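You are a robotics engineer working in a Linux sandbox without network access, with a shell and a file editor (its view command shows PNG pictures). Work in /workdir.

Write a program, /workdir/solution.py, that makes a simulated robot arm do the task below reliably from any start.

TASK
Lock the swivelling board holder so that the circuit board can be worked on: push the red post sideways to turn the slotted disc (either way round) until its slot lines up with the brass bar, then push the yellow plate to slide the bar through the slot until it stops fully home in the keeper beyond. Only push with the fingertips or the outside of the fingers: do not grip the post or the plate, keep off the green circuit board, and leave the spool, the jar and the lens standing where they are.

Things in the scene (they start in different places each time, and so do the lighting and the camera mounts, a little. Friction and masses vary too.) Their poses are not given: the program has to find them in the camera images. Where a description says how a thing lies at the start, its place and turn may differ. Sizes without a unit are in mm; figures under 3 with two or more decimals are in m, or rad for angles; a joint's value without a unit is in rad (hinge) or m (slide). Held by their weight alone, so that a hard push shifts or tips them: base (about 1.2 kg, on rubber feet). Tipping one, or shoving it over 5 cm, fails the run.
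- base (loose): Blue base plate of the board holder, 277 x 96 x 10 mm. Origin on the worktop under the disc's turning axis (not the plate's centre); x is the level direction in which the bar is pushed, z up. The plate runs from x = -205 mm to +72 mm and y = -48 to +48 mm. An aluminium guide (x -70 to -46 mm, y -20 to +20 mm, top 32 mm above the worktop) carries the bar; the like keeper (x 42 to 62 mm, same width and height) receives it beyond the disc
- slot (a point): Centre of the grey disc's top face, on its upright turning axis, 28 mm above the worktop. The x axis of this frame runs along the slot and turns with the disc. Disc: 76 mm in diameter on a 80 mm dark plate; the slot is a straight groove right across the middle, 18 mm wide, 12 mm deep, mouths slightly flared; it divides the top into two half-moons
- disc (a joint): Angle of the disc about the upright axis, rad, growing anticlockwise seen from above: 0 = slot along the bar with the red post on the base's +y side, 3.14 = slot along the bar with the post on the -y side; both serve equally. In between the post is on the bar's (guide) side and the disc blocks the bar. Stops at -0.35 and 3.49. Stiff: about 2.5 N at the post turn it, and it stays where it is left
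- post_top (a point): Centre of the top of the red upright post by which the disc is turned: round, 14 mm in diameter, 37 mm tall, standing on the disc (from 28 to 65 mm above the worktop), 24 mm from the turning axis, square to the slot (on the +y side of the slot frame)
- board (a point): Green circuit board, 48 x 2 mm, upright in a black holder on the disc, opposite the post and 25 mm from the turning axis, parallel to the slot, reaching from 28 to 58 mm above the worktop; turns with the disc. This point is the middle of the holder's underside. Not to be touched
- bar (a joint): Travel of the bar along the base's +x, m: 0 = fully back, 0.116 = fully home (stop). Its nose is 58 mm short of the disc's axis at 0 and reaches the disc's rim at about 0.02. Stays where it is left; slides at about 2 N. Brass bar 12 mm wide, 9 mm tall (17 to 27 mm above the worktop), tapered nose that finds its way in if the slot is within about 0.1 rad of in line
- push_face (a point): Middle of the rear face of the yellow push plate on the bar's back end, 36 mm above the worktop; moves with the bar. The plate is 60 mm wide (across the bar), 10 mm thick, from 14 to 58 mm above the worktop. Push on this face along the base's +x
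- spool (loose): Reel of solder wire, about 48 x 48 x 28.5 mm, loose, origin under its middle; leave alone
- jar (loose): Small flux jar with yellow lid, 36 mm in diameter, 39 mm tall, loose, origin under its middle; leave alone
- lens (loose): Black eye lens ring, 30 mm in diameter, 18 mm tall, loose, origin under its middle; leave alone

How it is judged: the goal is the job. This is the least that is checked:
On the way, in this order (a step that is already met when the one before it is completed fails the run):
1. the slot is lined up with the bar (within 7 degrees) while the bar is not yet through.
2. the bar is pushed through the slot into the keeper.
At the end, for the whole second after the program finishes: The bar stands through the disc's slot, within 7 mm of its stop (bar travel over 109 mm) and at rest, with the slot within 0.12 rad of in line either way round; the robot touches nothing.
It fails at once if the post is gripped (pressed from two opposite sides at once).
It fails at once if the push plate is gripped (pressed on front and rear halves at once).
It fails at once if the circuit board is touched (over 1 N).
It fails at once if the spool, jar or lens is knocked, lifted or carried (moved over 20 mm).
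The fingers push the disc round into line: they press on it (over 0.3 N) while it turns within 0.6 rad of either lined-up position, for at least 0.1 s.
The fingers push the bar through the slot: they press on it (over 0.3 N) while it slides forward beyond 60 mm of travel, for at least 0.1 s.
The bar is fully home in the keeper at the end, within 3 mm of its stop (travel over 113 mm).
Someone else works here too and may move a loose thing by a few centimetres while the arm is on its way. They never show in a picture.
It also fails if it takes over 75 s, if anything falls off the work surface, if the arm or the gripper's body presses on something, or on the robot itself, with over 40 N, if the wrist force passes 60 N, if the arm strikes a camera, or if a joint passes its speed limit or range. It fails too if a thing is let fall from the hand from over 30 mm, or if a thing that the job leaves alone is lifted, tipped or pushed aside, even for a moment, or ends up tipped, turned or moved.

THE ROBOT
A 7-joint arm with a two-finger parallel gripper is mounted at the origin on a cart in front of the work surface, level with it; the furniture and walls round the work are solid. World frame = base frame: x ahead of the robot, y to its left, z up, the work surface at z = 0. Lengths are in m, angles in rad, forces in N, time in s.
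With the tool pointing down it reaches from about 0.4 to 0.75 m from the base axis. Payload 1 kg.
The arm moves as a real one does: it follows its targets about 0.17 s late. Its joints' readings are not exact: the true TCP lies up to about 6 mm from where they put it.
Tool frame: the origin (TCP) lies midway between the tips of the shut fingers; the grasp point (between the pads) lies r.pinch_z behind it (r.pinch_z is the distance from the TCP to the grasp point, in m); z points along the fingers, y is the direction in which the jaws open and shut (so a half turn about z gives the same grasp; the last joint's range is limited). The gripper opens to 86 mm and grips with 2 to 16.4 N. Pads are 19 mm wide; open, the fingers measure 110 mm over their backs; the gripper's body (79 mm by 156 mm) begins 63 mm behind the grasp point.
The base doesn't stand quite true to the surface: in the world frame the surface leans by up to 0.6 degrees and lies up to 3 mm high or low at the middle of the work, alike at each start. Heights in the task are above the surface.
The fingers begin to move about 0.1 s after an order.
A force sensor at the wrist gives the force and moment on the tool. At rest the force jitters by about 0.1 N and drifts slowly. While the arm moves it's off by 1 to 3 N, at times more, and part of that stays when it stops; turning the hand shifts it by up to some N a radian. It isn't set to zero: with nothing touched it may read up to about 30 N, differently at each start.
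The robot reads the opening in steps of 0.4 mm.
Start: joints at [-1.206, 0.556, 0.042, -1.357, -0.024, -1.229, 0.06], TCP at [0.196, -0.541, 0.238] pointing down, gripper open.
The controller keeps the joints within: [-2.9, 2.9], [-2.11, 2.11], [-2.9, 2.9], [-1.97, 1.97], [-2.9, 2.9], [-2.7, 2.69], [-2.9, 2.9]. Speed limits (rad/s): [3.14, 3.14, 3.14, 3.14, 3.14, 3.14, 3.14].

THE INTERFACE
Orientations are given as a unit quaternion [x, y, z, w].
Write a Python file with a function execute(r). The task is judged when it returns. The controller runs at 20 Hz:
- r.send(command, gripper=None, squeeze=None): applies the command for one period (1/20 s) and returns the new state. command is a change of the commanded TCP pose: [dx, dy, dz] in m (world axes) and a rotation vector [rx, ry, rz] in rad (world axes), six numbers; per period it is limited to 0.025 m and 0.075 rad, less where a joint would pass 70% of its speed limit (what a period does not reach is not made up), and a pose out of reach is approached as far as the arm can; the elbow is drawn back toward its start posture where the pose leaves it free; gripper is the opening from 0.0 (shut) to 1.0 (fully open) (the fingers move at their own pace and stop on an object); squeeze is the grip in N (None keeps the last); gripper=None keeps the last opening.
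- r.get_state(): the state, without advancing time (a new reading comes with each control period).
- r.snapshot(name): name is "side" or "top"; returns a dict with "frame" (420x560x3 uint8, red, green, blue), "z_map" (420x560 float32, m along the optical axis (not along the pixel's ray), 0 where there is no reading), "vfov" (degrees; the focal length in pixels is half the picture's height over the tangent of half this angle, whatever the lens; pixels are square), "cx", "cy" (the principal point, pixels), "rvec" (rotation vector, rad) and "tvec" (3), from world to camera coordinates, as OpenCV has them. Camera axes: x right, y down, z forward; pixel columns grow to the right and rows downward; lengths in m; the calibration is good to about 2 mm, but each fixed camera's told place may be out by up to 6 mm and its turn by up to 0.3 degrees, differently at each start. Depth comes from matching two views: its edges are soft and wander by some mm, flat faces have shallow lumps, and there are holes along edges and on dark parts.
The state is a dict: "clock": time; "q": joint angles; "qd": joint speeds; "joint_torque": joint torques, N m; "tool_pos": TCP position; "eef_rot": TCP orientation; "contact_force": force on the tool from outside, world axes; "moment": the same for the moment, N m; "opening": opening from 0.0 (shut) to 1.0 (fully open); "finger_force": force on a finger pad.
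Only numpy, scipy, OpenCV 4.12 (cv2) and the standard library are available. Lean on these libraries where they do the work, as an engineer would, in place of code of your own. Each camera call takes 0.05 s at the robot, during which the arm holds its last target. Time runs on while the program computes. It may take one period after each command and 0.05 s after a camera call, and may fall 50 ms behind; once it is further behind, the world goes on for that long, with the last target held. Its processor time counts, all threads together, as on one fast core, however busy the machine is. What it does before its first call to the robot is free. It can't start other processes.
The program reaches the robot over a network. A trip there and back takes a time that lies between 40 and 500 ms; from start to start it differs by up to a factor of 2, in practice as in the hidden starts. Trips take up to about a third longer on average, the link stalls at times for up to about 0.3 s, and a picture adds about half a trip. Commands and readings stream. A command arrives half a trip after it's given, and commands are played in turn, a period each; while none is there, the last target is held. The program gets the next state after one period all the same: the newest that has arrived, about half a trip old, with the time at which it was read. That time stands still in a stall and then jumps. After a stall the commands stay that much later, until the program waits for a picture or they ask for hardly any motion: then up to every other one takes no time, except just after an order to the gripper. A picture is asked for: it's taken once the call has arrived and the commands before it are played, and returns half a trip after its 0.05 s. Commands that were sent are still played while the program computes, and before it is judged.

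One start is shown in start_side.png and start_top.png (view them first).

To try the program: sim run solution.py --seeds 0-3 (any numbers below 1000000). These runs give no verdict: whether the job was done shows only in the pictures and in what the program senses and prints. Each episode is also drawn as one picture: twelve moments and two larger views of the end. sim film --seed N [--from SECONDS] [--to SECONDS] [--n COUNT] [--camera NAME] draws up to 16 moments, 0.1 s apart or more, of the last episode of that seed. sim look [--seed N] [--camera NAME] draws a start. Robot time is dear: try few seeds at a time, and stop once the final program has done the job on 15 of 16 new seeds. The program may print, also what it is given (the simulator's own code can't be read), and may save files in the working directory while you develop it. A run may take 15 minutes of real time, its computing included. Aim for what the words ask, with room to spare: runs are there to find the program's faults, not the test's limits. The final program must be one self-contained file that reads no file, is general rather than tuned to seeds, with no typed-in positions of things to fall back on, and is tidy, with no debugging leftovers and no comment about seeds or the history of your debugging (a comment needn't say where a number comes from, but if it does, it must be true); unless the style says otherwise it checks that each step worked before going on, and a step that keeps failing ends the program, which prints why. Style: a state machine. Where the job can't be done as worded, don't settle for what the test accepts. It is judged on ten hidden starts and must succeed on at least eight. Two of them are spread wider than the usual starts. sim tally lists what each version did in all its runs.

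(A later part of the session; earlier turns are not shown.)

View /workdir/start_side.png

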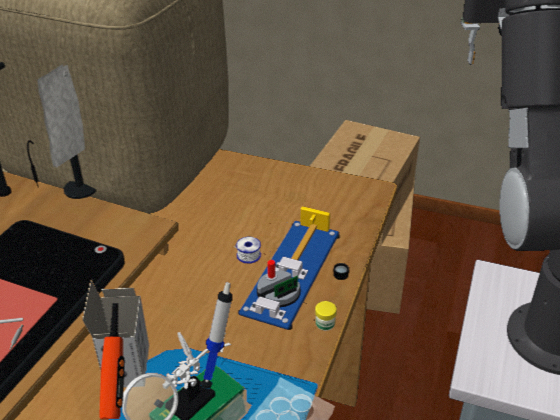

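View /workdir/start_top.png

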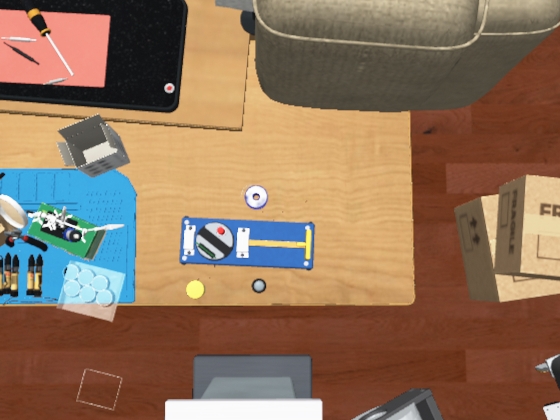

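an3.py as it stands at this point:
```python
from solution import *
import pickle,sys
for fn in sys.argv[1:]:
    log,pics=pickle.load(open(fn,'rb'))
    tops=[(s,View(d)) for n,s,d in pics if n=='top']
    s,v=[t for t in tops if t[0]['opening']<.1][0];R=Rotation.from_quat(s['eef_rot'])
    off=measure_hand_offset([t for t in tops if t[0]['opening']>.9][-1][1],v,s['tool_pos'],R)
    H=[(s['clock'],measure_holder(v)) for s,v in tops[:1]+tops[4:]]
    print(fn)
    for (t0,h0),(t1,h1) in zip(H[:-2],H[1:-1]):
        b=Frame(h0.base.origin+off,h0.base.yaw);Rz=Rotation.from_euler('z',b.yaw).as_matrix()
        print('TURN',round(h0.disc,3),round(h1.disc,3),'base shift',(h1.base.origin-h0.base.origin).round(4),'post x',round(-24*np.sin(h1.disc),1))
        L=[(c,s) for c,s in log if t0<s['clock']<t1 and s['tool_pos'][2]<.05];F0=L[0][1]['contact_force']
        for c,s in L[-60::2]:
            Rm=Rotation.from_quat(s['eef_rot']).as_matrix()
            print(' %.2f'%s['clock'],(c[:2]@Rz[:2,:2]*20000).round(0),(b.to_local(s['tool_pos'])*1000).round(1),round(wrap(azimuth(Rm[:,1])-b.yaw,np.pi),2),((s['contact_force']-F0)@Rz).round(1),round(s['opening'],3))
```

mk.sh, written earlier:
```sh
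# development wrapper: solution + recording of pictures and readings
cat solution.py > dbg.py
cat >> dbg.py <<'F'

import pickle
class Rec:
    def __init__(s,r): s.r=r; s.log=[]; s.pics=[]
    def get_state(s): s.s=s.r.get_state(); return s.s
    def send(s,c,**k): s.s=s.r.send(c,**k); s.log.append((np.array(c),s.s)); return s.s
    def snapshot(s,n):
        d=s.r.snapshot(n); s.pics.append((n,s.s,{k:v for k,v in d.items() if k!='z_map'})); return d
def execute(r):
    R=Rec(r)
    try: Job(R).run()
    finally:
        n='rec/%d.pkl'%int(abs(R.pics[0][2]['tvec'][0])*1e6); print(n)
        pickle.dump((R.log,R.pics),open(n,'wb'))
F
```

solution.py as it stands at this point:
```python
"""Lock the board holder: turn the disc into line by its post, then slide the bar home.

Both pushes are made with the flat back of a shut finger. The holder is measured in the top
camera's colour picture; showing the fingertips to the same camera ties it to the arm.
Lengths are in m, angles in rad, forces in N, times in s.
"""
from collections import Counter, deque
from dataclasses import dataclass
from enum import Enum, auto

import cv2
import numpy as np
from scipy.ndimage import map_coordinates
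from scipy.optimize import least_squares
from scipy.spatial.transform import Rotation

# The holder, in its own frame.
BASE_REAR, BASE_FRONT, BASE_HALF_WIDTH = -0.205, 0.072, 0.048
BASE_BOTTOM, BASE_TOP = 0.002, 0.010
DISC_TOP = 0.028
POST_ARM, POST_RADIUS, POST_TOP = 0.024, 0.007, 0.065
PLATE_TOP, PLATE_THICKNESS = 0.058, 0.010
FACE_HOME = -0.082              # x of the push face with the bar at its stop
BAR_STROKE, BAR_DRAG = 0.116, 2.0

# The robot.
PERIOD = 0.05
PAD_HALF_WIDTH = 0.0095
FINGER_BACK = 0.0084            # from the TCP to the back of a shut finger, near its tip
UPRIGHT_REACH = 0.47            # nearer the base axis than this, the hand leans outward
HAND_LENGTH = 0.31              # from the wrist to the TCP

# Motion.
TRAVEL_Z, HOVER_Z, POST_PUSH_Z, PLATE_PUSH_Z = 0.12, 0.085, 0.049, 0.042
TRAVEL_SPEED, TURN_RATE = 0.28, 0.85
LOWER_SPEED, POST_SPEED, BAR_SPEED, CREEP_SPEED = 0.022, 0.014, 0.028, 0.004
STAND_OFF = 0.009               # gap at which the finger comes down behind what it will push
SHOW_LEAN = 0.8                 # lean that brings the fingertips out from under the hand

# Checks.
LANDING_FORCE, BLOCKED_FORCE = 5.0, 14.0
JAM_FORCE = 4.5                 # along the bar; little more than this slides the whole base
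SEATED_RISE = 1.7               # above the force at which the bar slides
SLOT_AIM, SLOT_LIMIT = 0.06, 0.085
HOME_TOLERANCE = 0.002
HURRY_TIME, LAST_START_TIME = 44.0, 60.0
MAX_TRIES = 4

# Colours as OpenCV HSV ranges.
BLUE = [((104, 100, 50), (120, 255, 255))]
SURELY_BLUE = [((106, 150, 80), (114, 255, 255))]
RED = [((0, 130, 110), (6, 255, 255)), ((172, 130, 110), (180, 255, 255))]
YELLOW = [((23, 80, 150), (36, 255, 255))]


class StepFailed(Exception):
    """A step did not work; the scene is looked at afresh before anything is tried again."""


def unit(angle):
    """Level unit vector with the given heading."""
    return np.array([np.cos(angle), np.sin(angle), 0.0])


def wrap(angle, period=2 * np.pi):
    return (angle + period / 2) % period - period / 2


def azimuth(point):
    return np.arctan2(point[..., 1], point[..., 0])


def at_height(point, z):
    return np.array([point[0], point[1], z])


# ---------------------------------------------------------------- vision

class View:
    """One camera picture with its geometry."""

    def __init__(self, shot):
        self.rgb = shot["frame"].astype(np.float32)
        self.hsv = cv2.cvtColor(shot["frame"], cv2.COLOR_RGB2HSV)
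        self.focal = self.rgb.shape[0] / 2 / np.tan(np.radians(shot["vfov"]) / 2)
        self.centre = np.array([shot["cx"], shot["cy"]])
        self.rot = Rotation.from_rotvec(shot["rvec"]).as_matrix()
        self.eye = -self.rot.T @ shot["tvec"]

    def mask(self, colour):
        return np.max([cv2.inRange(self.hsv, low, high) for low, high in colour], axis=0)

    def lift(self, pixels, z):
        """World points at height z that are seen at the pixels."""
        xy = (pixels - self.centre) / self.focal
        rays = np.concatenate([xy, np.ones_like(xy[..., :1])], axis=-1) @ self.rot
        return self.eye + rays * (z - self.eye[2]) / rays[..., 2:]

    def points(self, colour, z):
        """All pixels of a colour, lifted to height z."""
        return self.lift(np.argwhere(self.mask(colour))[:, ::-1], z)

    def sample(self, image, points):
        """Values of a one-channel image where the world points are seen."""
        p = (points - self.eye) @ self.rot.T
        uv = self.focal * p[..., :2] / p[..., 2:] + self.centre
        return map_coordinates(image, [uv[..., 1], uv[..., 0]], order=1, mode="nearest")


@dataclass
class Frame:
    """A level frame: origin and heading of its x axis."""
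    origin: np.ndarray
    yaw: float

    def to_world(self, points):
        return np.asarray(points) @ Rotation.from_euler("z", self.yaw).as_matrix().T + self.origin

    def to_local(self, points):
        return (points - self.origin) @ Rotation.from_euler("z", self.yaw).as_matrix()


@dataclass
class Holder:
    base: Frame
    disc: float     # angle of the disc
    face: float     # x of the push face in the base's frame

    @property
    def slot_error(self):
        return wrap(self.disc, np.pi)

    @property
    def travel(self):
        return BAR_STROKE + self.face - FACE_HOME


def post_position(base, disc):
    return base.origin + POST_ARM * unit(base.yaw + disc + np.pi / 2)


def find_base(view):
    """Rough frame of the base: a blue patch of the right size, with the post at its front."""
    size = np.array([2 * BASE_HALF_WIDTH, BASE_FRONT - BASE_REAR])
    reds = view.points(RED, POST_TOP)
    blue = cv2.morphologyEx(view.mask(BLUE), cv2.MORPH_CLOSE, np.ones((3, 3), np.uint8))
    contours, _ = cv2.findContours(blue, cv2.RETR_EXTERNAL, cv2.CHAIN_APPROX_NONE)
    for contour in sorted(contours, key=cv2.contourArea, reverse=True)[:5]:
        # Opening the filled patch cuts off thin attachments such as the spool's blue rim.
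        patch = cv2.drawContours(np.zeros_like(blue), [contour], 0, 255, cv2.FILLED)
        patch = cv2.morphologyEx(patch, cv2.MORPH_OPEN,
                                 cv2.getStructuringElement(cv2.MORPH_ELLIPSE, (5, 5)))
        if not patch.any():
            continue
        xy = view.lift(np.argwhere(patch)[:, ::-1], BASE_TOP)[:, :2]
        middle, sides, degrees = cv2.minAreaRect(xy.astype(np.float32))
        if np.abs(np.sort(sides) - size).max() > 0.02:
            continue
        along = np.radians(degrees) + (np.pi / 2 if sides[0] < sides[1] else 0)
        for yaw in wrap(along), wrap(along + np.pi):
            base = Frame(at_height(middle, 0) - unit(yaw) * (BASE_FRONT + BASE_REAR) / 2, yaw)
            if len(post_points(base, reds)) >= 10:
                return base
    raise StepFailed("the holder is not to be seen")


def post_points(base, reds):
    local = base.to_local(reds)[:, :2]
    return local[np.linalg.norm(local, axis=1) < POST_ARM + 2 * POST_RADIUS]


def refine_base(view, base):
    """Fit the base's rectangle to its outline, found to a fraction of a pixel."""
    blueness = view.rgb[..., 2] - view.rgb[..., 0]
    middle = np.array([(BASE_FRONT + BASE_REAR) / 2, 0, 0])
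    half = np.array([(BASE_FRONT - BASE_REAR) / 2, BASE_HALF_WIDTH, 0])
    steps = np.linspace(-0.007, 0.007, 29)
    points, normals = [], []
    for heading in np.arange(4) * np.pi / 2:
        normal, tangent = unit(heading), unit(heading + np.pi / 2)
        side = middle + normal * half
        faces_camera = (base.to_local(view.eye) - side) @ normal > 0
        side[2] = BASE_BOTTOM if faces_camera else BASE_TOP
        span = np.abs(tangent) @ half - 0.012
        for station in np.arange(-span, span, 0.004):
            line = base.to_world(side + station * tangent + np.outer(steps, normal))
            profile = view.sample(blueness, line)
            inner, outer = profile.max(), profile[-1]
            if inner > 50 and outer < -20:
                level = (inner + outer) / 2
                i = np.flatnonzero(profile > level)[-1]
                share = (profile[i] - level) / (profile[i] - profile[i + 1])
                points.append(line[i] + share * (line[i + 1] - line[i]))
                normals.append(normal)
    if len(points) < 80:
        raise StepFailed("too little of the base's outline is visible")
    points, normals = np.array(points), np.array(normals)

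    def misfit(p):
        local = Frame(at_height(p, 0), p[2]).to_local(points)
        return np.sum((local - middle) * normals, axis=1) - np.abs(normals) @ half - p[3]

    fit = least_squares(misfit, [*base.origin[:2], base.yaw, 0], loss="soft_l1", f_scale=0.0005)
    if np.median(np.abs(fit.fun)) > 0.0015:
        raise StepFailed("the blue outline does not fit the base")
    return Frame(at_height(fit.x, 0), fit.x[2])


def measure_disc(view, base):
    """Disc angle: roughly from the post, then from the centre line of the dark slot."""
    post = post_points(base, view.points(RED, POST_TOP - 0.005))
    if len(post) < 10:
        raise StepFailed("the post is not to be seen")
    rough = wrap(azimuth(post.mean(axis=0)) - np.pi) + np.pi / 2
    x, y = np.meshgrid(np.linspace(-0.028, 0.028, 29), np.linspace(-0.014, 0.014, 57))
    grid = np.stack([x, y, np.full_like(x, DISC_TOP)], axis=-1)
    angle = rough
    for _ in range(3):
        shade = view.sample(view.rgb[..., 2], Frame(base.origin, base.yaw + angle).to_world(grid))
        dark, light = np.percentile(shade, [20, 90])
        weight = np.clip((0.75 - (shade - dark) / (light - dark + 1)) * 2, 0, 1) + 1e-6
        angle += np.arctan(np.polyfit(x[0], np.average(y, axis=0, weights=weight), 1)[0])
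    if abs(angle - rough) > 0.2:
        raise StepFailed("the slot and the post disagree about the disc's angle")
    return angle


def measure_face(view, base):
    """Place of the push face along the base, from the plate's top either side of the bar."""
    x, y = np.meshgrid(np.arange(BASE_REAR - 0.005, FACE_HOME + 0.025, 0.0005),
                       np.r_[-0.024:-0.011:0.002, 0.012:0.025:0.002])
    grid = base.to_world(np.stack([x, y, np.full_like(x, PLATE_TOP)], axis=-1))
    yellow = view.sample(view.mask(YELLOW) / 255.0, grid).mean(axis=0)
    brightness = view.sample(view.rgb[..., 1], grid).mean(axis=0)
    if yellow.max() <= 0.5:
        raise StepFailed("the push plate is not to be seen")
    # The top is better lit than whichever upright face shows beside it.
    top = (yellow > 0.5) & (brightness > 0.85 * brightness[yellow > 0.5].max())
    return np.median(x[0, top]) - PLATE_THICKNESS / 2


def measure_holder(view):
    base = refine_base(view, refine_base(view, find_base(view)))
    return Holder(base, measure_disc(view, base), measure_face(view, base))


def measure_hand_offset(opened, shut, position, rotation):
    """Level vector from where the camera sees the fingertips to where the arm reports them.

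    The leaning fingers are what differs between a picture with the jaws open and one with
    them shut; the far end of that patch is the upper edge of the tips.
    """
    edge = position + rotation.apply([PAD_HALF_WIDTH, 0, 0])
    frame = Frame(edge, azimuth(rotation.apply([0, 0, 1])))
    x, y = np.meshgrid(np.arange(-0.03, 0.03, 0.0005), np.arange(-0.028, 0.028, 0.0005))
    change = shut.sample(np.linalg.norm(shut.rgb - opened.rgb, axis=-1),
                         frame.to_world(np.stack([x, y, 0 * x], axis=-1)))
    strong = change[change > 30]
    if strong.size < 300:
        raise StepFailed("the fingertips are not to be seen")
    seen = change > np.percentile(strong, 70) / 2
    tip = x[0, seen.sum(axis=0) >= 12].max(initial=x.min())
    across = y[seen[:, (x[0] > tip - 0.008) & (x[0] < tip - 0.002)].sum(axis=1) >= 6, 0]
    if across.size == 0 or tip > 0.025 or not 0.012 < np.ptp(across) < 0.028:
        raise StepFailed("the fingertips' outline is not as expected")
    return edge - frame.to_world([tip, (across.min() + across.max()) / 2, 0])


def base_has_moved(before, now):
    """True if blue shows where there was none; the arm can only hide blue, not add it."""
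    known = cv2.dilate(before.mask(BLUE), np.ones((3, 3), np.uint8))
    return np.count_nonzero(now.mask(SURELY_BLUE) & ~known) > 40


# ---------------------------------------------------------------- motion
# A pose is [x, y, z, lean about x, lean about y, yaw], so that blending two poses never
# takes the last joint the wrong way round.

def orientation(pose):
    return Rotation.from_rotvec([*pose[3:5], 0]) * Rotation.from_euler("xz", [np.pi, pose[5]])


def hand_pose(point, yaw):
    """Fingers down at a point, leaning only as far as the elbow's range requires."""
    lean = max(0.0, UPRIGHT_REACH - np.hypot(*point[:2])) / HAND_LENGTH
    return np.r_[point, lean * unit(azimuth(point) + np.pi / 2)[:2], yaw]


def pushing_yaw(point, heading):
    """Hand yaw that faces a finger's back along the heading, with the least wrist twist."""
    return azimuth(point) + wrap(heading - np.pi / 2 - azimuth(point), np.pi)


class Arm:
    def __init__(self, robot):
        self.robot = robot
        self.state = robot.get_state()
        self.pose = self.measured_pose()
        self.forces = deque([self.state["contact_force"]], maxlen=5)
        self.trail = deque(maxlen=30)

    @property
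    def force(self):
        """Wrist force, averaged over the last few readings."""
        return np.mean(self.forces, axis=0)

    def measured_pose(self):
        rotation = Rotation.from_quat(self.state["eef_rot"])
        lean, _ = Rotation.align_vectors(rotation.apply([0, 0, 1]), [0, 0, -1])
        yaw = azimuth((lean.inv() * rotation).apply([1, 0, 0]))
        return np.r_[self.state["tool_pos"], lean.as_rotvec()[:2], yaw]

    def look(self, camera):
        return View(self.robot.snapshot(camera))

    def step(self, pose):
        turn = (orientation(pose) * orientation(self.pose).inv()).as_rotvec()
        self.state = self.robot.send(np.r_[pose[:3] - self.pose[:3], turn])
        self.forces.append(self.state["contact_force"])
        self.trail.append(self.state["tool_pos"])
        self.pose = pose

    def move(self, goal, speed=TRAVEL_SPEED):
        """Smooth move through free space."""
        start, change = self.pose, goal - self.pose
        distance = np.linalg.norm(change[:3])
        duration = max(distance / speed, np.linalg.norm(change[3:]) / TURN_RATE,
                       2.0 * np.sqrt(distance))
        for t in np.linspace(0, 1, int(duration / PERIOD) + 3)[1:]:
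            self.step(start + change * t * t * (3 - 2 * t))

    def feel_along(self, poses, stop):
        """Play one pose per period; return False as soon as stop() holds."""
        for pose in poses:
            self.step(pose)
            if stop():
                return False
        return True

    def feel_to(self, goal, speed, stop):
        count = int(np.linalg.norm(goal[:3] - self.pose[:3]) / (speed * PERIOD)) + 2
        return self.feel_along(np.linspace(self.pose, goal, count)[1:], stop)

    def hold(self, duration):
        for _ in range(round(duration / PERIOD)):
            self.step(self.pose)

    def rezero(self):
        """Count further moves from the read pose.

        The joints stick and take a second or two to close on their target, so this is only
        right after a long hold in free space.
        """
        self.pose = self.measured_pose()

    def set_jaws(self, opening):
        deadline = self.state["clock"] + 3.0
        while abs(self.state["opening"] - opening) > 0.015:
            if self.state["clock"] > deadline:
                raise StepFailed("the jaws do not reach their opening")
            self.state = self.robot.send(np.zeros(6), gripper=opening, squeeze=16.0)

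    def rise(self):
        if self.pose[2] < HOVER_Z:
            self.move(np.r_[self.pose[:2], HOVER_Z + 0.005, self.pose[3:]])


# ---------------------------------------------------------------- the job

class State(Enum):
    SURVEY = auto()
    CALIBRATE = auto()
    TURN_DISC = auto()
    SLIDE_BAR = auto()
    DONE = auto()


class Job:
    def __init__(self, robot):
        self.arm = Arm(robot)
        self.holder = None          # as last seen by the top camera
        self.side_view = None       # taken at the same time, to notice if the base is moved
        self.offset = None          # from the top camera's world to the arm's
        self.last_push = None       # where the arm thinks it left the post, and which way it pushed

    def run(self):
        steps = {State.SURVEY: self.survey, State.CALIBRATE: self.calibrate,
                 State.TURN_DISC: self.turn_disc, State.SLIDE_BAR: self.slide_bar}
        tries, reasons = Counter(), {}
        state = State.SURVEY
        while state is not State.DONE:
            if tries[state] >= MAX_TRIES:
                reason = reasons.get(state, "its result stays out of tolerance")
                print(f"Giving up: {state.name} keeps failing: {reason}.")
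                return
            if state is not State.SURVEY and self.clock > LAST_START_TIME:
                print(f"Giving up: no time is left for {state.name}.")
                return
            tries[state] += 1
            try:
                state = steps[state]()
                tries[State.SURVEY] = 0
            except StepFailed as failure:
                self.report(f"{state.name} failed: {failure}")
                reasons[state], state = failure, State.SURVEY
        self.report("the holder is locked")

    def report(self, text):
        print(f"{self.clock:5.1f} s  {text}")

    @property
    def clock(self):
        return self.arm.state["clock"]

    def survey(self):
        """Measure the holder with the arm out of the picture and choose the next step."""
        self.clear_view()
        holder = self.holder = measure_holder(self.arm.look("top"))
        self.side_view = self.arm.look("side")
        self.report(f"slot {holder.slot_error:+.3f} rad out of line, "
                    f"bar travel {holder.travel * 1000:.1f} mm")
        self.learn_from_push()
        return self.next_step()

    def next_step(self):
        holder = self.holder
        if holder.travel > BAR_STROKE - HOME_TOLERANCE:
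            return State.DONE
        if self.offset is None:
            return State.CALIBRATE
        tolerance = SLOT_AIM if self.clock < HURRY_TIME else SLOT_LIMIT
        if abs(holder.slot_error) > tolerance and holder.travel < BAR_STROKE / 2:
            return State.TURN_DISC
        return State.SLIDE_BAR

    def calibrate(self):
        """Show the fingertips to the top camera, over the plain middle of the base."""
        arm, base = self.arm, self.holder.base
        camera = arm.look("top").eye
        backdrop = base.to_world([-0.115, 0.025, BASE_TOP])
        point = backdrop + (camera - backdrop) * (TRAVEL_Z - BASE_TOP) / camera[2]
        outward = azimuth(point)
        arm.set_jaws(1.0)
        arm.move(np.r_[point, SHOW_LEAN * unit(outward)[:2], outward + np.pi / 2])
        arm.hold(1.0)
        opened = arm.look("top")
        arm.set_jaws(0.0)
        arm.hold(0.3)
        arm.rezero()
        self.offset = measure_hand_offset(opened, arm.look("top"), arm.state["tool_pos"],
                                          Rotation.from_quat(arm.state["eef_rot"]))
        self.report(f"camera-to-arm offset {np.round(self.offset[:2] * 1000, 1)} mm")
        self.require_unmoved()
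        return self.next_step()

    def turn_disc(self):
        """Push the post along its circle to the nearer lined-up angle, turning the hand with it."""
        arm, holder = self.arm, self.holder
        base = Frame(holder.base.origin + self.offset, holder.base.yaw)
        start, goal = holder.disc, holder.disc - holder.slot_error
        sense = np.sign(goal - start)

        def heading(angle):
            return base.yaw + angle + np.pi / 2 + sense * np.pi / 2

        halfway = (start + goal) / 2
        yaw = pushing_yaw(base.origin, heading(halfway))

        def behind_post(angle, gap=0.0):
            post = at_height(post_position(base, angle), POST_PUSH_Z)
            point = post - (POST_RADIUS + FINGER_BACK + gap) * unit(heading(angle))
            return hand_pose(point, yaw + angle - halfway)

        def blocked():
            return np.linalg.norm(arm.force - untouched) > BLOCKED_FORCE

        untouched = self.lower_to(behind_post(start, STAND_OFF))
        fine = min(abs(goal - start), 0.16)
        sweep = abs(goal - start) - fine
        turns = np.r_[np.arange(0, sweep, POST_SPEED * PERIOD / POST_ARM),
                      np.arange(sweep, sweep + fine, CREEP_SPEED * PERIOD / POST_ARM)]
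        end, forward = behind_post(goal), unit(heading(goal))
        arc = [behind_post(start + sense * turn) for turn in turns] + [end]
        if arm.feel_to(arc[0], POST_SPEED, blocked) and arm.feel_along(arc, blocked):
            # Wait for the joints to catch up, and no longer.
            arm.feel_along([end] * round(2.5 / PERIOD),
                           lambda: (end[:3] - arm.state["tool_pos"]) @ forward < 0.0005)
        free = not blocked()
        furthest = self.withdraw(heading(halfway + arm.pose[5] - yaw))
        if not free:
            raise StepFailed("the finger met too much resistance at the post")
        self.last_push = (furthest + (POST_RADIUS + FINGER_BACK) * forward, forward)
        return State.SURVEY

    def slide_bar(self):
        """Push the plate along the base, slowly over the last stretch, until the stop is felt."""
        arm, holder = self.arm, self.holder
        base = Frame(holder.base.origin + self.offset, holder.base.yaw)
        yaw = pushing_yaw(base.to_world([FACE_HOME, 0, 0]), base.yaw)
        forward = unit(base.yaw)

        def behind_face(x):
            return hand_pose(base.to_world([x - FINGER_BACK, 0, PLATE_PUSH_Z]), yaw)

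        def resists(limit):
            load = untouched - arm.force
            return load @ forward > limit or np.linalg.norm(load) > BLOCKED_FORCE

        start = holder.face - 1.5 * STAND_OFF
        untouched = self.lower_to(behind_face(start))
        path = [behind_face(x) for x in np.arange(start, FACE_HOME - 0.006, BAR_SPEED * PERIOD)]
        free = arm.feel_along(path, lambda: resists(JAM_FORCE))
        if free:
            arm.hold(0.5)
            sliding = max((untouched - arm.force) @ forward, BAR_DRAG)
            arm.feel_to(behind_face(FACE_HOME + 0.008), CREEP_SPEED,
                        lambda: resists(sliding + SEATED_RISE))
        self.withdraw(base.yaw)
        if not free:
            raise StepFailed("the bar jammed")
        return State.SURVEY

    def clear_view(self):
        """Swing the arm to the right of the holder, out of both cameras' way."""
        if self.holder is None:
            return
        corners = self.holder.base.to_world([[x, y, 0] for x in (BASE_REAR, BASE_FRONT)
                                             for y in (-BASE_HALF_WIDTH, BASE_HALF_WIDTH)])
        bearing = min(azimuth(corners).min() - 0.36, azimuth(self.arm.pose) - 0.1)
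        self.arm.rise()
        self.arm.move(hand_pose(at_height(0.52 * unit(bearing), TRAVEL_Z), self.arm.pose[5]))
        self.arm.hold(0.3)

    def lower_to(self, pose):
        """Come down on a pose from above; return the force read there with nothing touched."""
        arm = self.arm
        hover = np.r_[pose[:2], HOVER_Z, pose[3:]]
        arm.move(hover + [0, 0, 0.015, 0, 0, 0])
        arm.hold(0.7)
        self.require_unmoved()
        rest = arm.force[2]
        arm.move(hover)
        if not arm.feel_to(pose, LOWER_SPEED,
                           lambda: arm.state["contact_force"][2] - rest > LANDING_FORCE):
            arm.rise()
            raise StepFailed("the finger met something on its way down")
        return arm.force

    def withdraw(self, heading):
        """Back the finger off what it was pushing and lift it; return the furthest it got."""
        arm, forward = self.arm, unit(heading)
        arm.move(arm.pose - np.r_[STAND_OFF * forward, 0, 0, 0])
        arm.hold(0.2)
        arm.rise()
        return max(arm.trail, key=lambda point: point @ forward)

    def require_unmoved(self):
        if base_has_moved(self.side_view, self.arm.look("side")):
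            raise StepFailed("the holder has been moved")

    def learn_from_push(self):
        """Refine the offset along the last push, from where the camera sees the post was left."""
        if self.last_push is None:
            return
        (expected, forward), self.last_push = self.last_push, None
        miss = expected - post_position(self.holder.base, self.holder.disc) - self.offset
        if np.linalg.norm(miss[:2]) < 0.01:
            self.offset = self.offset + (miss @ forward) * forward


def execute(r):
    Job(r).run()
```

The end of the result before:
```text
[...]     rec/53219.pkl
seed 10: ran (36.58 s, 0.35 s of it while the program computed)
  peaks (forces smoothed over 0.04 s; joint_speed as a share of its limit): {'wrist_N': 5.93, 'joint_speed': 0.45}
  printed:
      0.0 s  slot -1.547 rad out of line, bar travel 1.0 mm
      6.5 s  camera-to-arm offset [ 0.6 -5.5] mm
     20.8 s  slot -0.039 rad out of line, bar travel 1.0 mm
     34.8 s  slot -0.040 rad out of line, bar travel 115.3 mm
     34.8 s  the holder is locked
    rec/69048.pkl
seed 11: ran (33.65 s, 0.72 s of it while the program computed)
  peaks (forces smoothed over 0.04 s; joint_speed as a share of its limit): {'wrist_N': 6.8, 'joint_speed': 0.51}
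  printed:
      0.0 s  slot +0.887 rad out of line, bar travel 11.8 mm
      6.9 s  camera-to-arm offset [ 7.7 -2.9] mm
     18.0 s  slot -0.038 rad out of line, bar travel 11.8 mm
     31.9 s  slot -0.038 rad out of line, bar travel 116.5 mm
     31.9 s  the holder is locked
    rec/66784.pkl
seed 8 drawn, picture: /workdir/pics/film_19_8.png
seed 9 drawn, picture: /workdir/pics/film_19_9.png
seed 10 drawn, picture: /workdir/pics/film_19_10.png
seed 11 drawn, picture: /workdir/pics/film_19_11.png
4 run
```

```bash
cd /workdir; cat > an5.py <<'E'
from solution import *
import pickle,sys
ims=[]
for fn in sys.argv[1:]:
    log,pics=pickle.load(open(fn,'rb'))
    tops=[View(d) for n,s,d in pics if n=='top'];sides=[View(d) for n,s,d in pics if n=='side']
    H=[measure_holder(v) for v in tops[:1]+tops[4:] ]
    known=cv2.dilate(sides[0].mask(BLUE),np.ones((3,3),'u1'))
    cnt=[np.count_nonzero(v.mask(SURELY_BLUE)&~known) for v in sides[1:3]]
    # shift the base's region of the hover picture by about 15 mm
    p=(H[0].base.to_world([[x,y,0] for x in(-.22,.09) for y in (-.06,.06)])-sides[0].eye)@sides[0].rot.T;uv=sides[0].focal*p[:,:2]/p[:,2:]+sides[0].centre
    reg=cv2.fillConvexPoly(np.zeros_like(known),cv2.convexHull(uv.astype('i4')),255);m=sides[2].mask(SURELY_BLUE)&reg
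    syn=min(np.count_nonzero(np.roll(m,(round(6*np.sin(a)),round(8*np.cos(a))),(0,1))&~known) for a in np.arange(0,6.28,.2))
    print(fn,'shift mm',[round(1000*float(np.linalg.norm(h.base.origin-H[0].base.origin)),1) for h in H[1:]],'new blue',cnt,'if moved',syn,'blue',np.median(sides[0].hsv[m>0],0))
    ims.append(((tops[0].rgb+tops[-1].rgb)/2)[100:320,120:420,::-1].astype('u1'))
while len(ims)%4: ims.append(ims[0]*0)
cv2.imwrite('v.png',cv2.resize(np.vstack([np.hstack(ims[i:i+4]) for i in range(0,len(ims),4)]),None,fx=1.5,fy=1.5))
E
python3 an5.py rec/*.pkl old/*.pkl; python3 an3.py rec/53219.pkl | head -36
```

View /workdir/v.png

```text
rec/52835.pkl shift mm [3.7, 3.7, 3.7] new blue [np.int64(0), np.int64(0)] if moved 309 blue [109. 180. 184.]
rec/53219.pkl shift mm [0.9, 0.9, 1.9] new blue [np.int64(0), np.int64(0)] if moved 264 blue [110. 180. 181.]
rec/55470.pkl shift mm [0.0, 0.0] new blue [np.int64(0), np.int64(0)] if moved 339 blue [110. 208. 188.]
rec/61674.pkl shift mm [0.0, 0.0] new blue [np.int64(0), np.int64(0)] if moved 305 blue [110. 168. 153.]
rec/66784.pkl shift mm [0.0, 0.0] new blue [np.int64(0), np.int64(0)] if moved 267 blue [111. 158. 137.]
rec/69048.pkl shift mm [2.7, 2.7] new blue [np.int64(0), np.int64(0)] if moved 33 blue [110. 151. 151.]
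old/47366.pkl shift mm [0.9, 0.9] new blue [np.int64(0), np.int64(0)] if moved 344 blue [109. 199. 142.]
old/52835.pkl shift mm [1.7, 1.7, 1.2, 1.2] new blue [np.int64(0), np.int64(0)] if moved 310 blue [109. 180. 184.]
old/55470.pkl shift mm [0.0, 0.0, 0.0, 0.0] new blue [np.int64(0), np.int64(0)] if moved 342 blue [110. 208. 188.]
old/57251.pkl shift mm [0.0, 0.0] new blue [np.int64(0), np.int64(0)] if moved 302 blue [109. 198. 160.]
old/81663.pkl shift mm [0.0, 0.0] new blue [np.int64(0), np.int64(0)] if moved 418 blue [109. 193. 185.]
old/85122.pkl shift mm [0.0, 0.0] new blue [np.int64(0), np.int64(0)] if moved 408 blue [109. 204. 132.]
rec/53219.pkl
TURN 1.989 3.231 base shift [-0.0004  0.0008  0.    ] post x 2.1
 12.95 [ -2. -16.] [-28.9   6.6  48.6] -1.15 [-0.4  0.2  0.1] 0.004
 13.05 [ -1. -17.] [-28.4   5.3  48.7] -1.15 [-0.3  0.2  0.1] 0.004
 13.15 [ -0. -17.] [-28.1   4.2  48.4] -1.12 [-0.5  1.   0.8] 0.004
 13.25 [  1. -17.] [-28.8   3.9  47.5] -1.08 [-1.4  1.1  0.7] 0.004
 13.35 [  2. -17.] [-29.6   3.6  46.7] -1.03 [-1.   2.4  1.7] 0.004
 13.45 [  3. -16.] [-30.3   3.   45.8] -0.97 [-0.7  2.6  2.1] 0.004
 13.54 [  4. -16.] [-30.6   1.8  45.3] -0.92 [-0.9  2.7  3. ] 0.004
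 13.65 [  4. -16.] [-30.9   0.   44.8] -0.85 [-1.5  2.2  3.2] 0.004
 13.75 [  5. -16.] [-31.   -1.6  44.5] -0.8 [-1.5  2.3  3.4] 0.004
 13.85 [  6. -15.] [-30.9  -3.3  44.2] -0.74 [-1.9  2.2  3.8] 0.004
 13.94 [  7. -15.] [-30.8  -4.8  44.2] -0.69 [-2.4  2.4  3. ] 0.004
 14.05 [  8. -15.] [-30.5  -6.5  44.2] -0.62 [-2.1  2.   3. ] 0.004
 14.15 [  9. -14.] [-30.1  -8.2  44.2] -0.56 [-2.3  2.   2.9] 0.004
 14.25 [ 10. -14.] [-29.7  -9.8  44.2] -0.51 [-2.6  2.2  2.3] 0.004
 14.35 [ 10. -13.] [-29.  -11.4  44.3] -0.45 [-2.8  1.1  1.9] 0.004
 14.45 [ 11. -12.] [-28.4 -13.   44.3] -0.39 [-3.3  1.2  2.5] 0.004
 14.55 [ 12. -12.] [-27.6 -14.6  44.3] -0.33 [-2.9  0.2  1.9] 0.004
 14.65 [ 0. -0.] [-26.8 -16.1  44.3] -0.27 [-3.6  0.6  1.8] 0.004
 14.75 [ 4. -3.] [-25.8 -17.6  44.3] -0.22 [-3.7  0.4  1.1] 0.004
 14.85 [ 4. -3.] [-24.9 -18.7  44.3] -0.18 [-3.9 -0.3  0.7] 0.004
 14.95 [ 4. -3.] [-23.7 -19.5  44.7] -0.16 [-4.1 -1.5 -2.8] 0.004
 15.04 [ 4. -3.] [-22.1 -19.4  45.6] -0.14 [-2.7 -0.6 -3.1] 0.004
 15.15 [ 4. -3.] [-21.5 -19.7  46.9] -0.12 [-2.6 -0.  -2.2] 0.004
 15.25 [ 4. -3.] [-20.6 -20.6  47.7] -0.1 [-3.   0.6 -3.2] 0.004
 15.34 [ 4. -3.] [-19.2 -21.5  48.2] -0.08 [-3.   0.9 -3.7] 0.004
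 15.44 [ 4. -3.] [-17.7 -22.4  48.6] -0.07 [-2.8  0.6 -3.4] 0.004
 15.55 [ 4. -3.] [-16.3 -23.1  49. ] -0.05 [-2.7  0.7 -3. ] 0.004
 15.65 [ 1. -1.] [-15.3 -23.6  49.2] -0.03 [-2.6  0.8 -2.6] 0.004
 15.75 [-19.   0.] [-14.6 -24.1  49.5] -0.01 [-2.4  0.9 -2.2] 0.004
 15.85 [-53.  -0.] [-13.6 -24.5  49.7] -0.0 [-2.8  1.  -2.5] 0.004
TURN 3.231 3.134 base shift [0. 0. 0.] post x -0.2
 23.37 [-14.  -1.] [ 25.7 -21.6  49.9] 0.09 [0. 0. 0.] 0.004
 23.47 [-14.  -1.] [ 25.4 -21.7  49.2] 0.09 [0.2 0.1 0.2] 0.004
 23.57 [-14.  -1.] [ 25.3 -21.5  48.9] 0.09 [0.  0.2 0.3] 0.004
```

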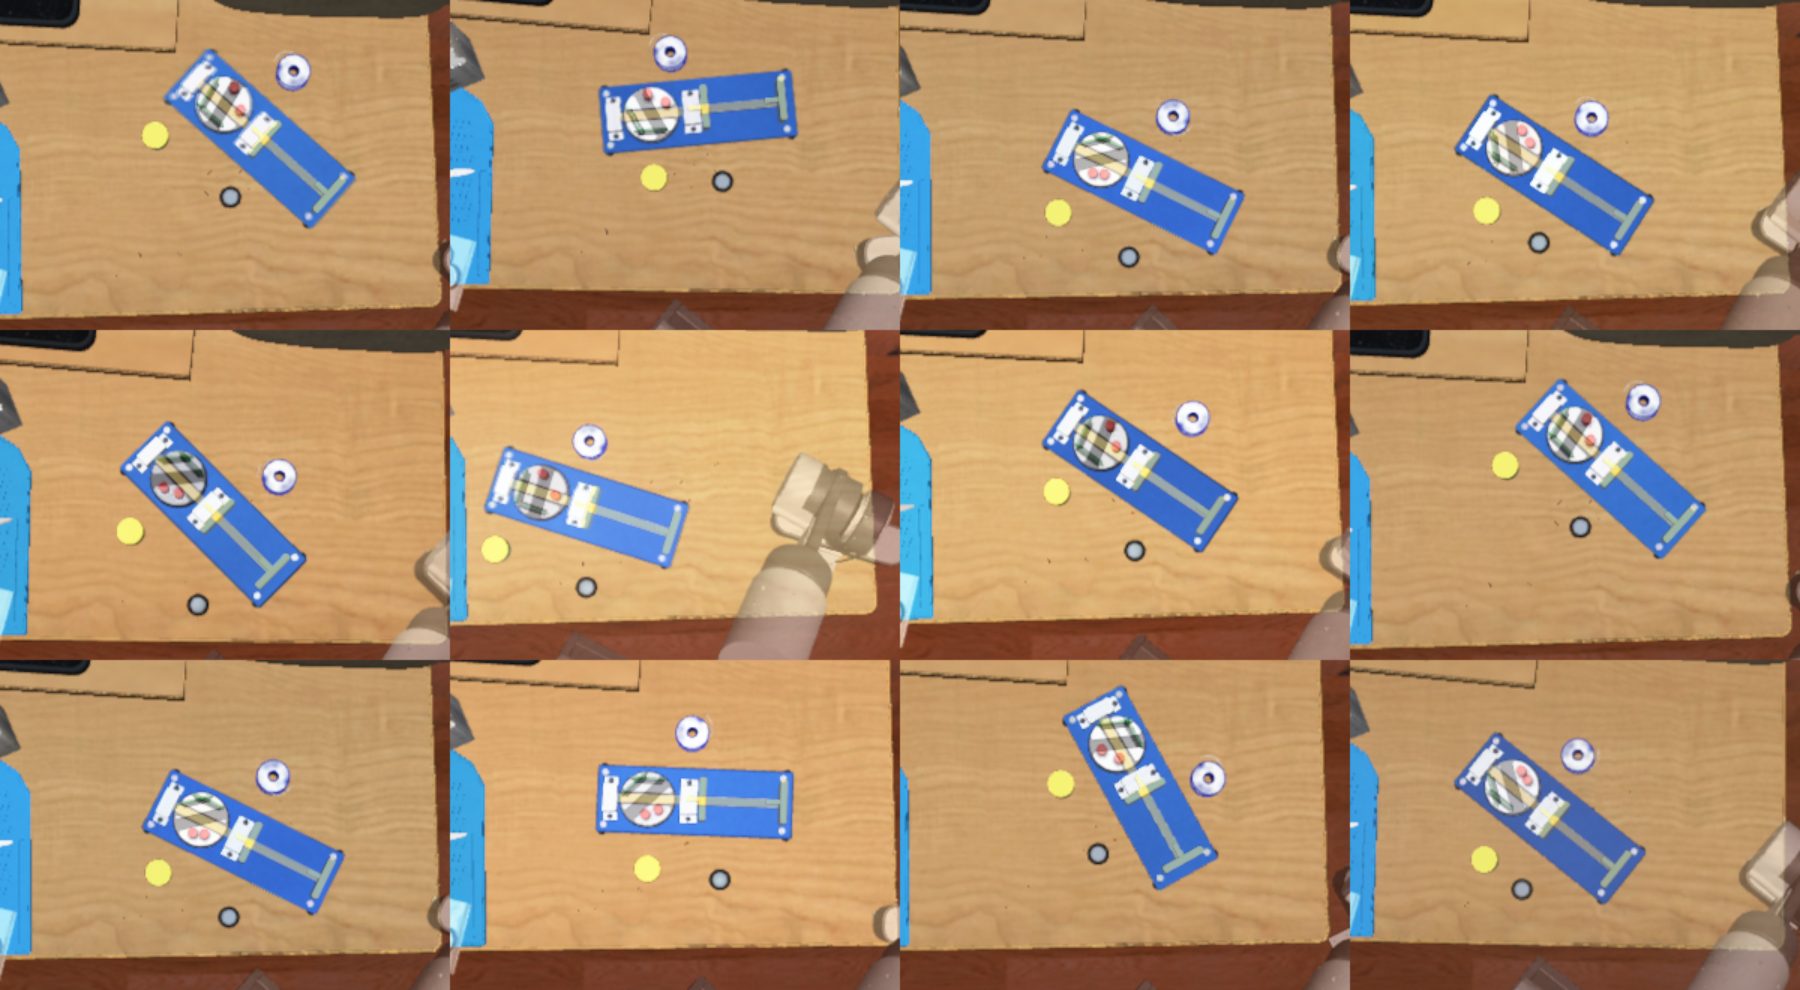

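```bash
cd /workdir; python3 - <<'E'
s=open('solution.py').read()
def rep(a,b):
    global s
    assert s.count(a)==1,a
    s=s.replace(a,b)
def between(a,b,new):
    global s
    i=s.index(a);j=s.index(b,i) if b else len(s);s=s[:i]+new+s[j:]
rep("BLUE = [((104, 100, 50)","BLUE = [((104, 85, 50)")
rep("((106, 150, 80), (114,","((106, 115, 80), (115,")
rep("0.085, 0.049, 0.042","0.085, 0.046, 0.042")
rep("SHOW_LEAN =","POST_SINK = 0.005               # m per rad; the sinking finger's friction holds the base down\nSHOW_LEAN =")
rep("            post = at_height(post_position(base, angle), POST_PUSH_Z)\n","            post = at_height(post_position(base, angle), POST_PUSH_Z + POST_SINK * abs(goal - angle))\n")
between("        fine = min","            # Wait for the joints",'''        def arc(first, last, speed):
            count = int(abs(last - first) * POST_ARM / (speed * PERIOD)) + 2
            return [behind_post(angle) for angle in np.linspace(first, last, count)]

        # Sweep most of the way, pause while the joints catch up, then creep.
        near = goal - sense * min(abs(goal - start), 0.16)
        path = (arc(start, near, POST_SPEED) + [behind_post(near)] * round(0.6 / PERIOD)
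                + arc(near, goal, CREEP_SPEED))
        end, forward = path[-1], unit(heading(goal))
        untouched = self.lower_to(behind_post(start, STAND_OFF))
        if arm.feel_to(path[0], POST_SPEED, blocked) and arm.feel_along(path, blocked):
''')
rep('''        untouched = self.lower_to(behind_post(start, STAND_OFF))
        def arc''','''        def arc''')
rep("# Wait for the joints to catch up, and no longer.","# Stay until the readings show the finger has arrived.")
open('solution.py','w').write(s)
E
sh mk.sh; mv rec/* old; sim run dbg.py --seeds 4;  sim run dbg.py --seeds 9-10; python3 an5.py rec/*.pkl old/*.pkl
```

```text
seed 4: ran (36.31 s, 0.07 s of it while the program computed)
  peaks (forces smoothed over 0.04 s; joint_speed as a share of its limit): {'wrist_N': 5.93, 'joint_speed': 0.45}
  printed:
      0.0 s  slot -1.363 rad out of line, bar travel 4.8 mm
      6.0 s  camera-to-arm offset [ 4.5 -8.2] mm
     20.4 s  slot -0.046 rad out of line, bar travel 4.8 mm
     34.5 s  slot -0.046 rad out of line, bar travel 116.3 mm
     34.5 s  the holder is locked
    rec/52835.pkl
seed 4 drawn, picture: /workdir/pics/film_20_4.png
1 run
seed 9: ran (45.18 s)
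  peaks (forces smoothed over 0.04 s; joint_speed as a share of its limit): {'wrist_N': 5.01, 'joint_speed': 0.45}
  printed:
      0.0 s  slot -1.152 rad out of line, bar travel 10.8 mm
      5.9 s  camera-to-arm offset [-5.9 -5.4] mm
     19.2 s  slot -0.077 rad out of line, bar travel 10.5 mm
     29.6 s  slot +0.008 rad out of line, bar travel 10.5 mm
     43.5 s  slot +0.011 rad out of line, bar travel 116.0 mm
     43.5 s  the holder is locked
    rec/53219.pkl
seed 10: ran (47.12 s)
  peaks (forces smoothed over 0.04 s; joint_speed as a share of its limit): {'wrist_N': 6.15, 'joint_speed': 0.45}
  printed:
      0.0 s  slot -1.547 rad out of line, bar travel 1.0 mm
      6.2 s  camera-to-arm offset [ 0.6 -5.5] mm
     21.1 s  slot -0.094 rad out of line, bar travel 0.8 mm
     31.2 s  slot +0.013 rad out of line, bar travel 0.8 mm
     45.4 s  slot +0.013 rad out of line, bar travel 115.3 mm
     45.4 s  the holder is locked
    rec/69048.pkl
seed 9 drawn, picture: /workdir/pics/film_22_9.png
seed 10 drawn, picture: /workdir/pics/film_22_10.png
2 run
rec/52835.pkl shift mm [0.9, 0.9] new blue [np.int64(0), np.int64(0)] if moved 367 blue [109. 180. 183.]
rec/53219.pkl shift mm [2.6, 2.6, 3.9] new blue [np.int64(0), np.int64(0)] if moved 304 blue [110. 180. 180.]
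rec/69048.pkl shift mm [2.6, 2.6, 2.6] new blue [np.int64(0), np.int64(0)] if moved 233 blue [111. 127. 146.]
old/47366.pkl shift mm [0.9, 0.9] new blue [np.int64(0), np.int64(0)] if moved 380 blue [109. 199. 142.]
old/52835.pkl shift mm [3.7, 3.7, 3.7] new blue [np.int64(0), np.int64(0)] if moved 367 blue [109. 180. 183.]
old/53219.pkl shift mm [0.9, 0.9, 1.9] new blue [np.int64(0), np.int64(0)] if moved 304 blue [110. 180. 180.]
old/55470.pkl shift mm [0.0, 0.0] new blue [np.int64(0), np.int64(0)] if moved 378 blue [110. 208. 188.]
old/57251.pkl shift mm [0.0, 0.0] new blue [np.int64(0), np.int64(0)] if moved 323 blue [109. 198. 159.]
old/61674.pkl shift mm [0.0, 0.0] new blue [np.int64(0), np.int64(0)] if moved 382 blue [110. 168. 153.]
old/66784.pkl shift mm [0.0, 0.0] new blue [np.int64(0), np.int64(0)] if moved 379 blue [111. 156. 137.]
old/69048.pkl shift mm [2.7, 2.7] new blue [np.int64(0), np.int64(0)] if moved 227 blue [111. 128. 147.]
old/81663.pkl shift mm [0.0, 0.0] new blue [np.int64(0), np.int64(0)] if moved 470 blue [110. 191. 184.]
old/85122.pkl shift mm [0.0, 0.0] new blue [np.int64(0), np.int64(0)] if moved 436 blue [109. 204. 132.]
```

```bash
cd /workdir; sed -i 's/\[-60::2\]/[-90::3]/; s/<.05\]/<.056]/' an3.py; python3 an3.py rec/53219.pkl | head -32;  python3 an3.py rec/69048.pkl | head -32; python3 an.py rec/*.pkl
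```

View /workdir/v.png

```text
rec/53219.pkl
TURN 1.989 3.065 base shift [-0.0012  0.0023  0.    ] post x -1.8
 12.89 [ -2. -16.] [-28.7   6.   51.4] -1.15 [-0.7  0.   0.3] 0.004
 13.05 [ -0. -16.] [-28.2   4.1  51.1] -1.12 [-0.4  0.4  1. ] 0.004
 13.19 [  1. -16.] [-29.1   3.7  49.8] -1.06 [-1.6  2.4  2. ] 0.004
 13.35 [  2. -16.] [-30.3   2.8  48.4] -0.98 [-1.6  2.8  2.4] 0.004
 13.50 [  4. -16.] [-30.9   0.9  47.3] -0.89 [-1.6  2.7  2.4] 0.004
 13.65 [  5. -15.] [-31.1  -1.7  46.7] -0.81 [-2.   1.9  3. ] 0.004
 13.80 [  6. -15.] [-31.   -4.1  46.2] -0.72 [-2.   2.1  3.3] 0.004
 13.94 [  8. -14.] [-30.7  -6.5  45.8] -0.64 [-2.7  2.2  3.6] 0.004
 14.10 [  9. -14.] [-30.1  -9.2  45.5] -0.55 [-1.9  2.2  4. ] 0.004
 14.25 [ 10. -13.] [-29.3 -11.7  45.4] -0.47 [-2.7  2.2  3.6] 0.004
 14.40 [ 11. -12.] [-28.2 -14.1  45.4] -0.38 [-3.5  0.9  3.5] 0.004
 14.55 [ 12. -11.] [-26.9 -16.4  45.3] -0.3 [-2.6  0.4  4. ] 0.004
 14.70 [0. 0.] [-25.5 -18.6  45.3] -0.22 [-3.3  0.6  3.8] 0.004
 14.85 [0. 0.] [-24.1 -20.   45.4] -0.18 [-3.1  0.2  2.6] 0.004
 15.00 [0. 0.] [-23.4 -20.5  45.4] -0.17 [-3.5 -0.3  0.6] 0.004
 15.15 [0. 0.] [-19.7 -21.6  45.5] -0.16 [-3.7 -1.7 -2. ] 0.004
 15.30 [ 3. -3.] [-17.8 -21.1  46. ] -0.16 [-2.9 -0.8 -2.1] 0.004
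 15.44 [ 4. -3.] [-17.8 -21.   46.4] -0.15 [-2.7 -0.3 -2.5] 0.004
 15.60 [ 4. -3.] [-17.7 -21.1  46.8] -0.13 [-2.5  0.3 -2.2] 0.004
 15.75 [ 4. -3.] [-17.5 -21.6  47.2] -0.11 [-2.3  1.  -1.8] 0.004
 15.90 [ 4. -3.] [-17.1 -22.4  47.7] -0.09 [-2.4  1.3 -1.4] 0.004
 16.05 [ 4. -3.] [-16.7 -22.9  47.7] -0.06 [-2.   2.5  0.9] 0.004
 16.19 [ 4. -2.] [-16.5 -23.9  47.4] -0.04 [-1.8  1.8  1.2] 0.004
 16.35 [0. 0.] [-16.4 -24.6  47. ] -0.02 [-2.2  1.2  1.9] 0.004
 16.50 [0. 0.] [-15.7 -25.2  46.7] -0.0 [-2.5  1.1  2.4] 0.004
 16.65 [-53.  -0.] [-15.4 -25.3  46.6] 0.0 [-2.4  0.3  2.2] 0.004
 16.80 [0. 0.] [-15.5 -25.1  45.8] 0.0 [-0.9 -0.1  0.9] 0.004
 16.94 [0. 0.] [-17.2 -24.2  45. ] 0.01 [ 0.1  0.  -0.3] 0.004
 17.10 [0. 0.] [-22.2 -24.1  45.7] 0.0 [-0.1  0.   0.1] 0.004
 17.25 [0. 0.] [-22.8 -22.5  46.9] 0.0 [ 0.4 -0.1 -0.4] 0.004
rec/69048.pkl
TURN 1.594 3.047 base shift [0.0003 0.0026 0.    ] post x -2.3
 14.88 [ -3. -16.] [-27.7  10.6  49.8] -1.32 [-0.7  2.7  3.3] 0.004
 15.03 [ -2. -16.] [-28.7   8.1  49.3] -1.23 [-0.5  2.4  2.6] 0.004
 15.18 [ -0. -16.] [-29.5   5.5  48.9] -1.15 [-0.9  3.   3.4] 0.004
 15.33 [  1. -16.] [-30.    2.9  48.4] -1.06 [-1.5  3.1  2.8] 0.004
 15.48 [  3. -16.] [-30.3   0.3  48. ] -0.97 [-1.5  2.6  3.2] 0.004
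 15.63 [  4. -16.] [-30.3  -2.5  47.5] -0.89 [-2.5  2.5  3. ] 0.004
 15.78 [  5. -16.] [-30.1  -5.3  47. ] -0.8 [-2.7  2.   2.7] 0.004
 15.93 [  7. -15.] [-29.7  -7.8  46.4] -0.71 [-2.3  2.   2.7] 0.004
 16.08 [  8. -14.] [-29.5  -9.7  45.7] -0.63 [-2.9  1.2  3.2] 0.004
 16.23 [  9. -14.] [-29.3 -11.5  45.2] -0.54 [-2.7  0.9  4. ] 0.004
 16.38 [ 10. -13.] [-28.9 -13.2  44.8] -0.45 [-2.7  1.1  3.5] 0.004
 16.53 [ 11. -12.] [-28.2 -15.1  44.7] -0.37 [-3.3  1.   3.7] 0.004
 16.68 [0. 0.] [-26.9 -17.4  44.8] -0.28 [-3.6  1.   2.4] 0.004
 16.83 [0. 0.] [-25.6 -19.3  44.9] -0.2 [-3.2  0.4 -0.3] 0.004
 16.98 [0. 0.] [-24.3 -20.5  45.3] -0.17 [-4.  -0.2 -2.8] 0.004
 17.13 [0. 0.] [-21.5 -21.5  46.1] -0.16 [-4.5 -0.6 -2.9] 0.004
 17.28 [0. 0.] [-18.7 -21.3  47.2] -0.16 [-3.3 -0.2 -2.5] 0.004
 17.43 [ 3. -3.] [-18.5 -21.4  47.5] -0.16 [-3.3 -0.4 -1.5] 0.004
 17.58 [ 4. -3.] [-18.1 -21.7  47.4] -0.15 [-3.2 -0.1 -0.2] 0.004
 17.73 [ 4. -3.] [-17.4 -22.3  47.4] -0.13 [-3.4  0.5  1.9] 0.004
 17.88 [ 4. -3.] [-16.9 -22.9  47. ] -0.1 [-3.   0.5  1.7] 0.004
 18.03 [ 4. -3.] [-16.9 -23.2  46.7] -0.08 [-3.   0.2  2.1] 0.004
 18.18 [ 4. -3.] [-16.7 -23.5  46.5] -0.06 [-3.2  0.3  2.1] 0.004
 18.33 [0. 0.] [-16.3 -24.   46.3] -0.03 [-3.1 -0.1  2.4] 0.004
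 18.48 [0. 0.] [-15.8 -24.3  46.2] -0.01 [-3.3  0.   2.4] 0.004
 18.63 [-53.  -0.] [-15.5 -24.5  46.2] -0.0 [-3.3 -0.4  2.1] 0.004
 18.78 [0. 0.] [-15.6 -24.3  46. ] 0.0 [-1.  -0.3 -0.4] 0.004
 18.93 [0. 0.] [-17.8 -24.7  45.8] 0.0 [-0.6  0.1  0.1] 0.004
 19.08 [0. 0.] [-21.8 -23.5  45. ] 0.0 [-0.3 -0.3 -0. ] 0.004
 19.23 [0. 0.] [-24.7 -22.7  46.1] 0.0 [-0.5 -1.3 -1. ] 0.004
rec/52835.pkl q range [-1.21  0.52 -0.36 -1.72 -0.2  -1.27 -2.12] [ 0.1   0.87  0.67 -1.32  0.53 -0.7   1.98] face -0.08174999999999988
rec/53219.pkl q range [-1.21  0.53 -0.28 -1.7  -0.16 -1.28 -2.02] [ 0.14  0.9   0.71 -1.26  0.46 -0.84  0.98] face -0.08199999999999988
rec/69048.pkl q range [-1.21  0.45 -0.49 -1.88 -0.14 -1.26 -2.27] [ 0.54  0.76  0.63 -1.37  0.61 -0.6   1.95] face -0.08274999999999988
```

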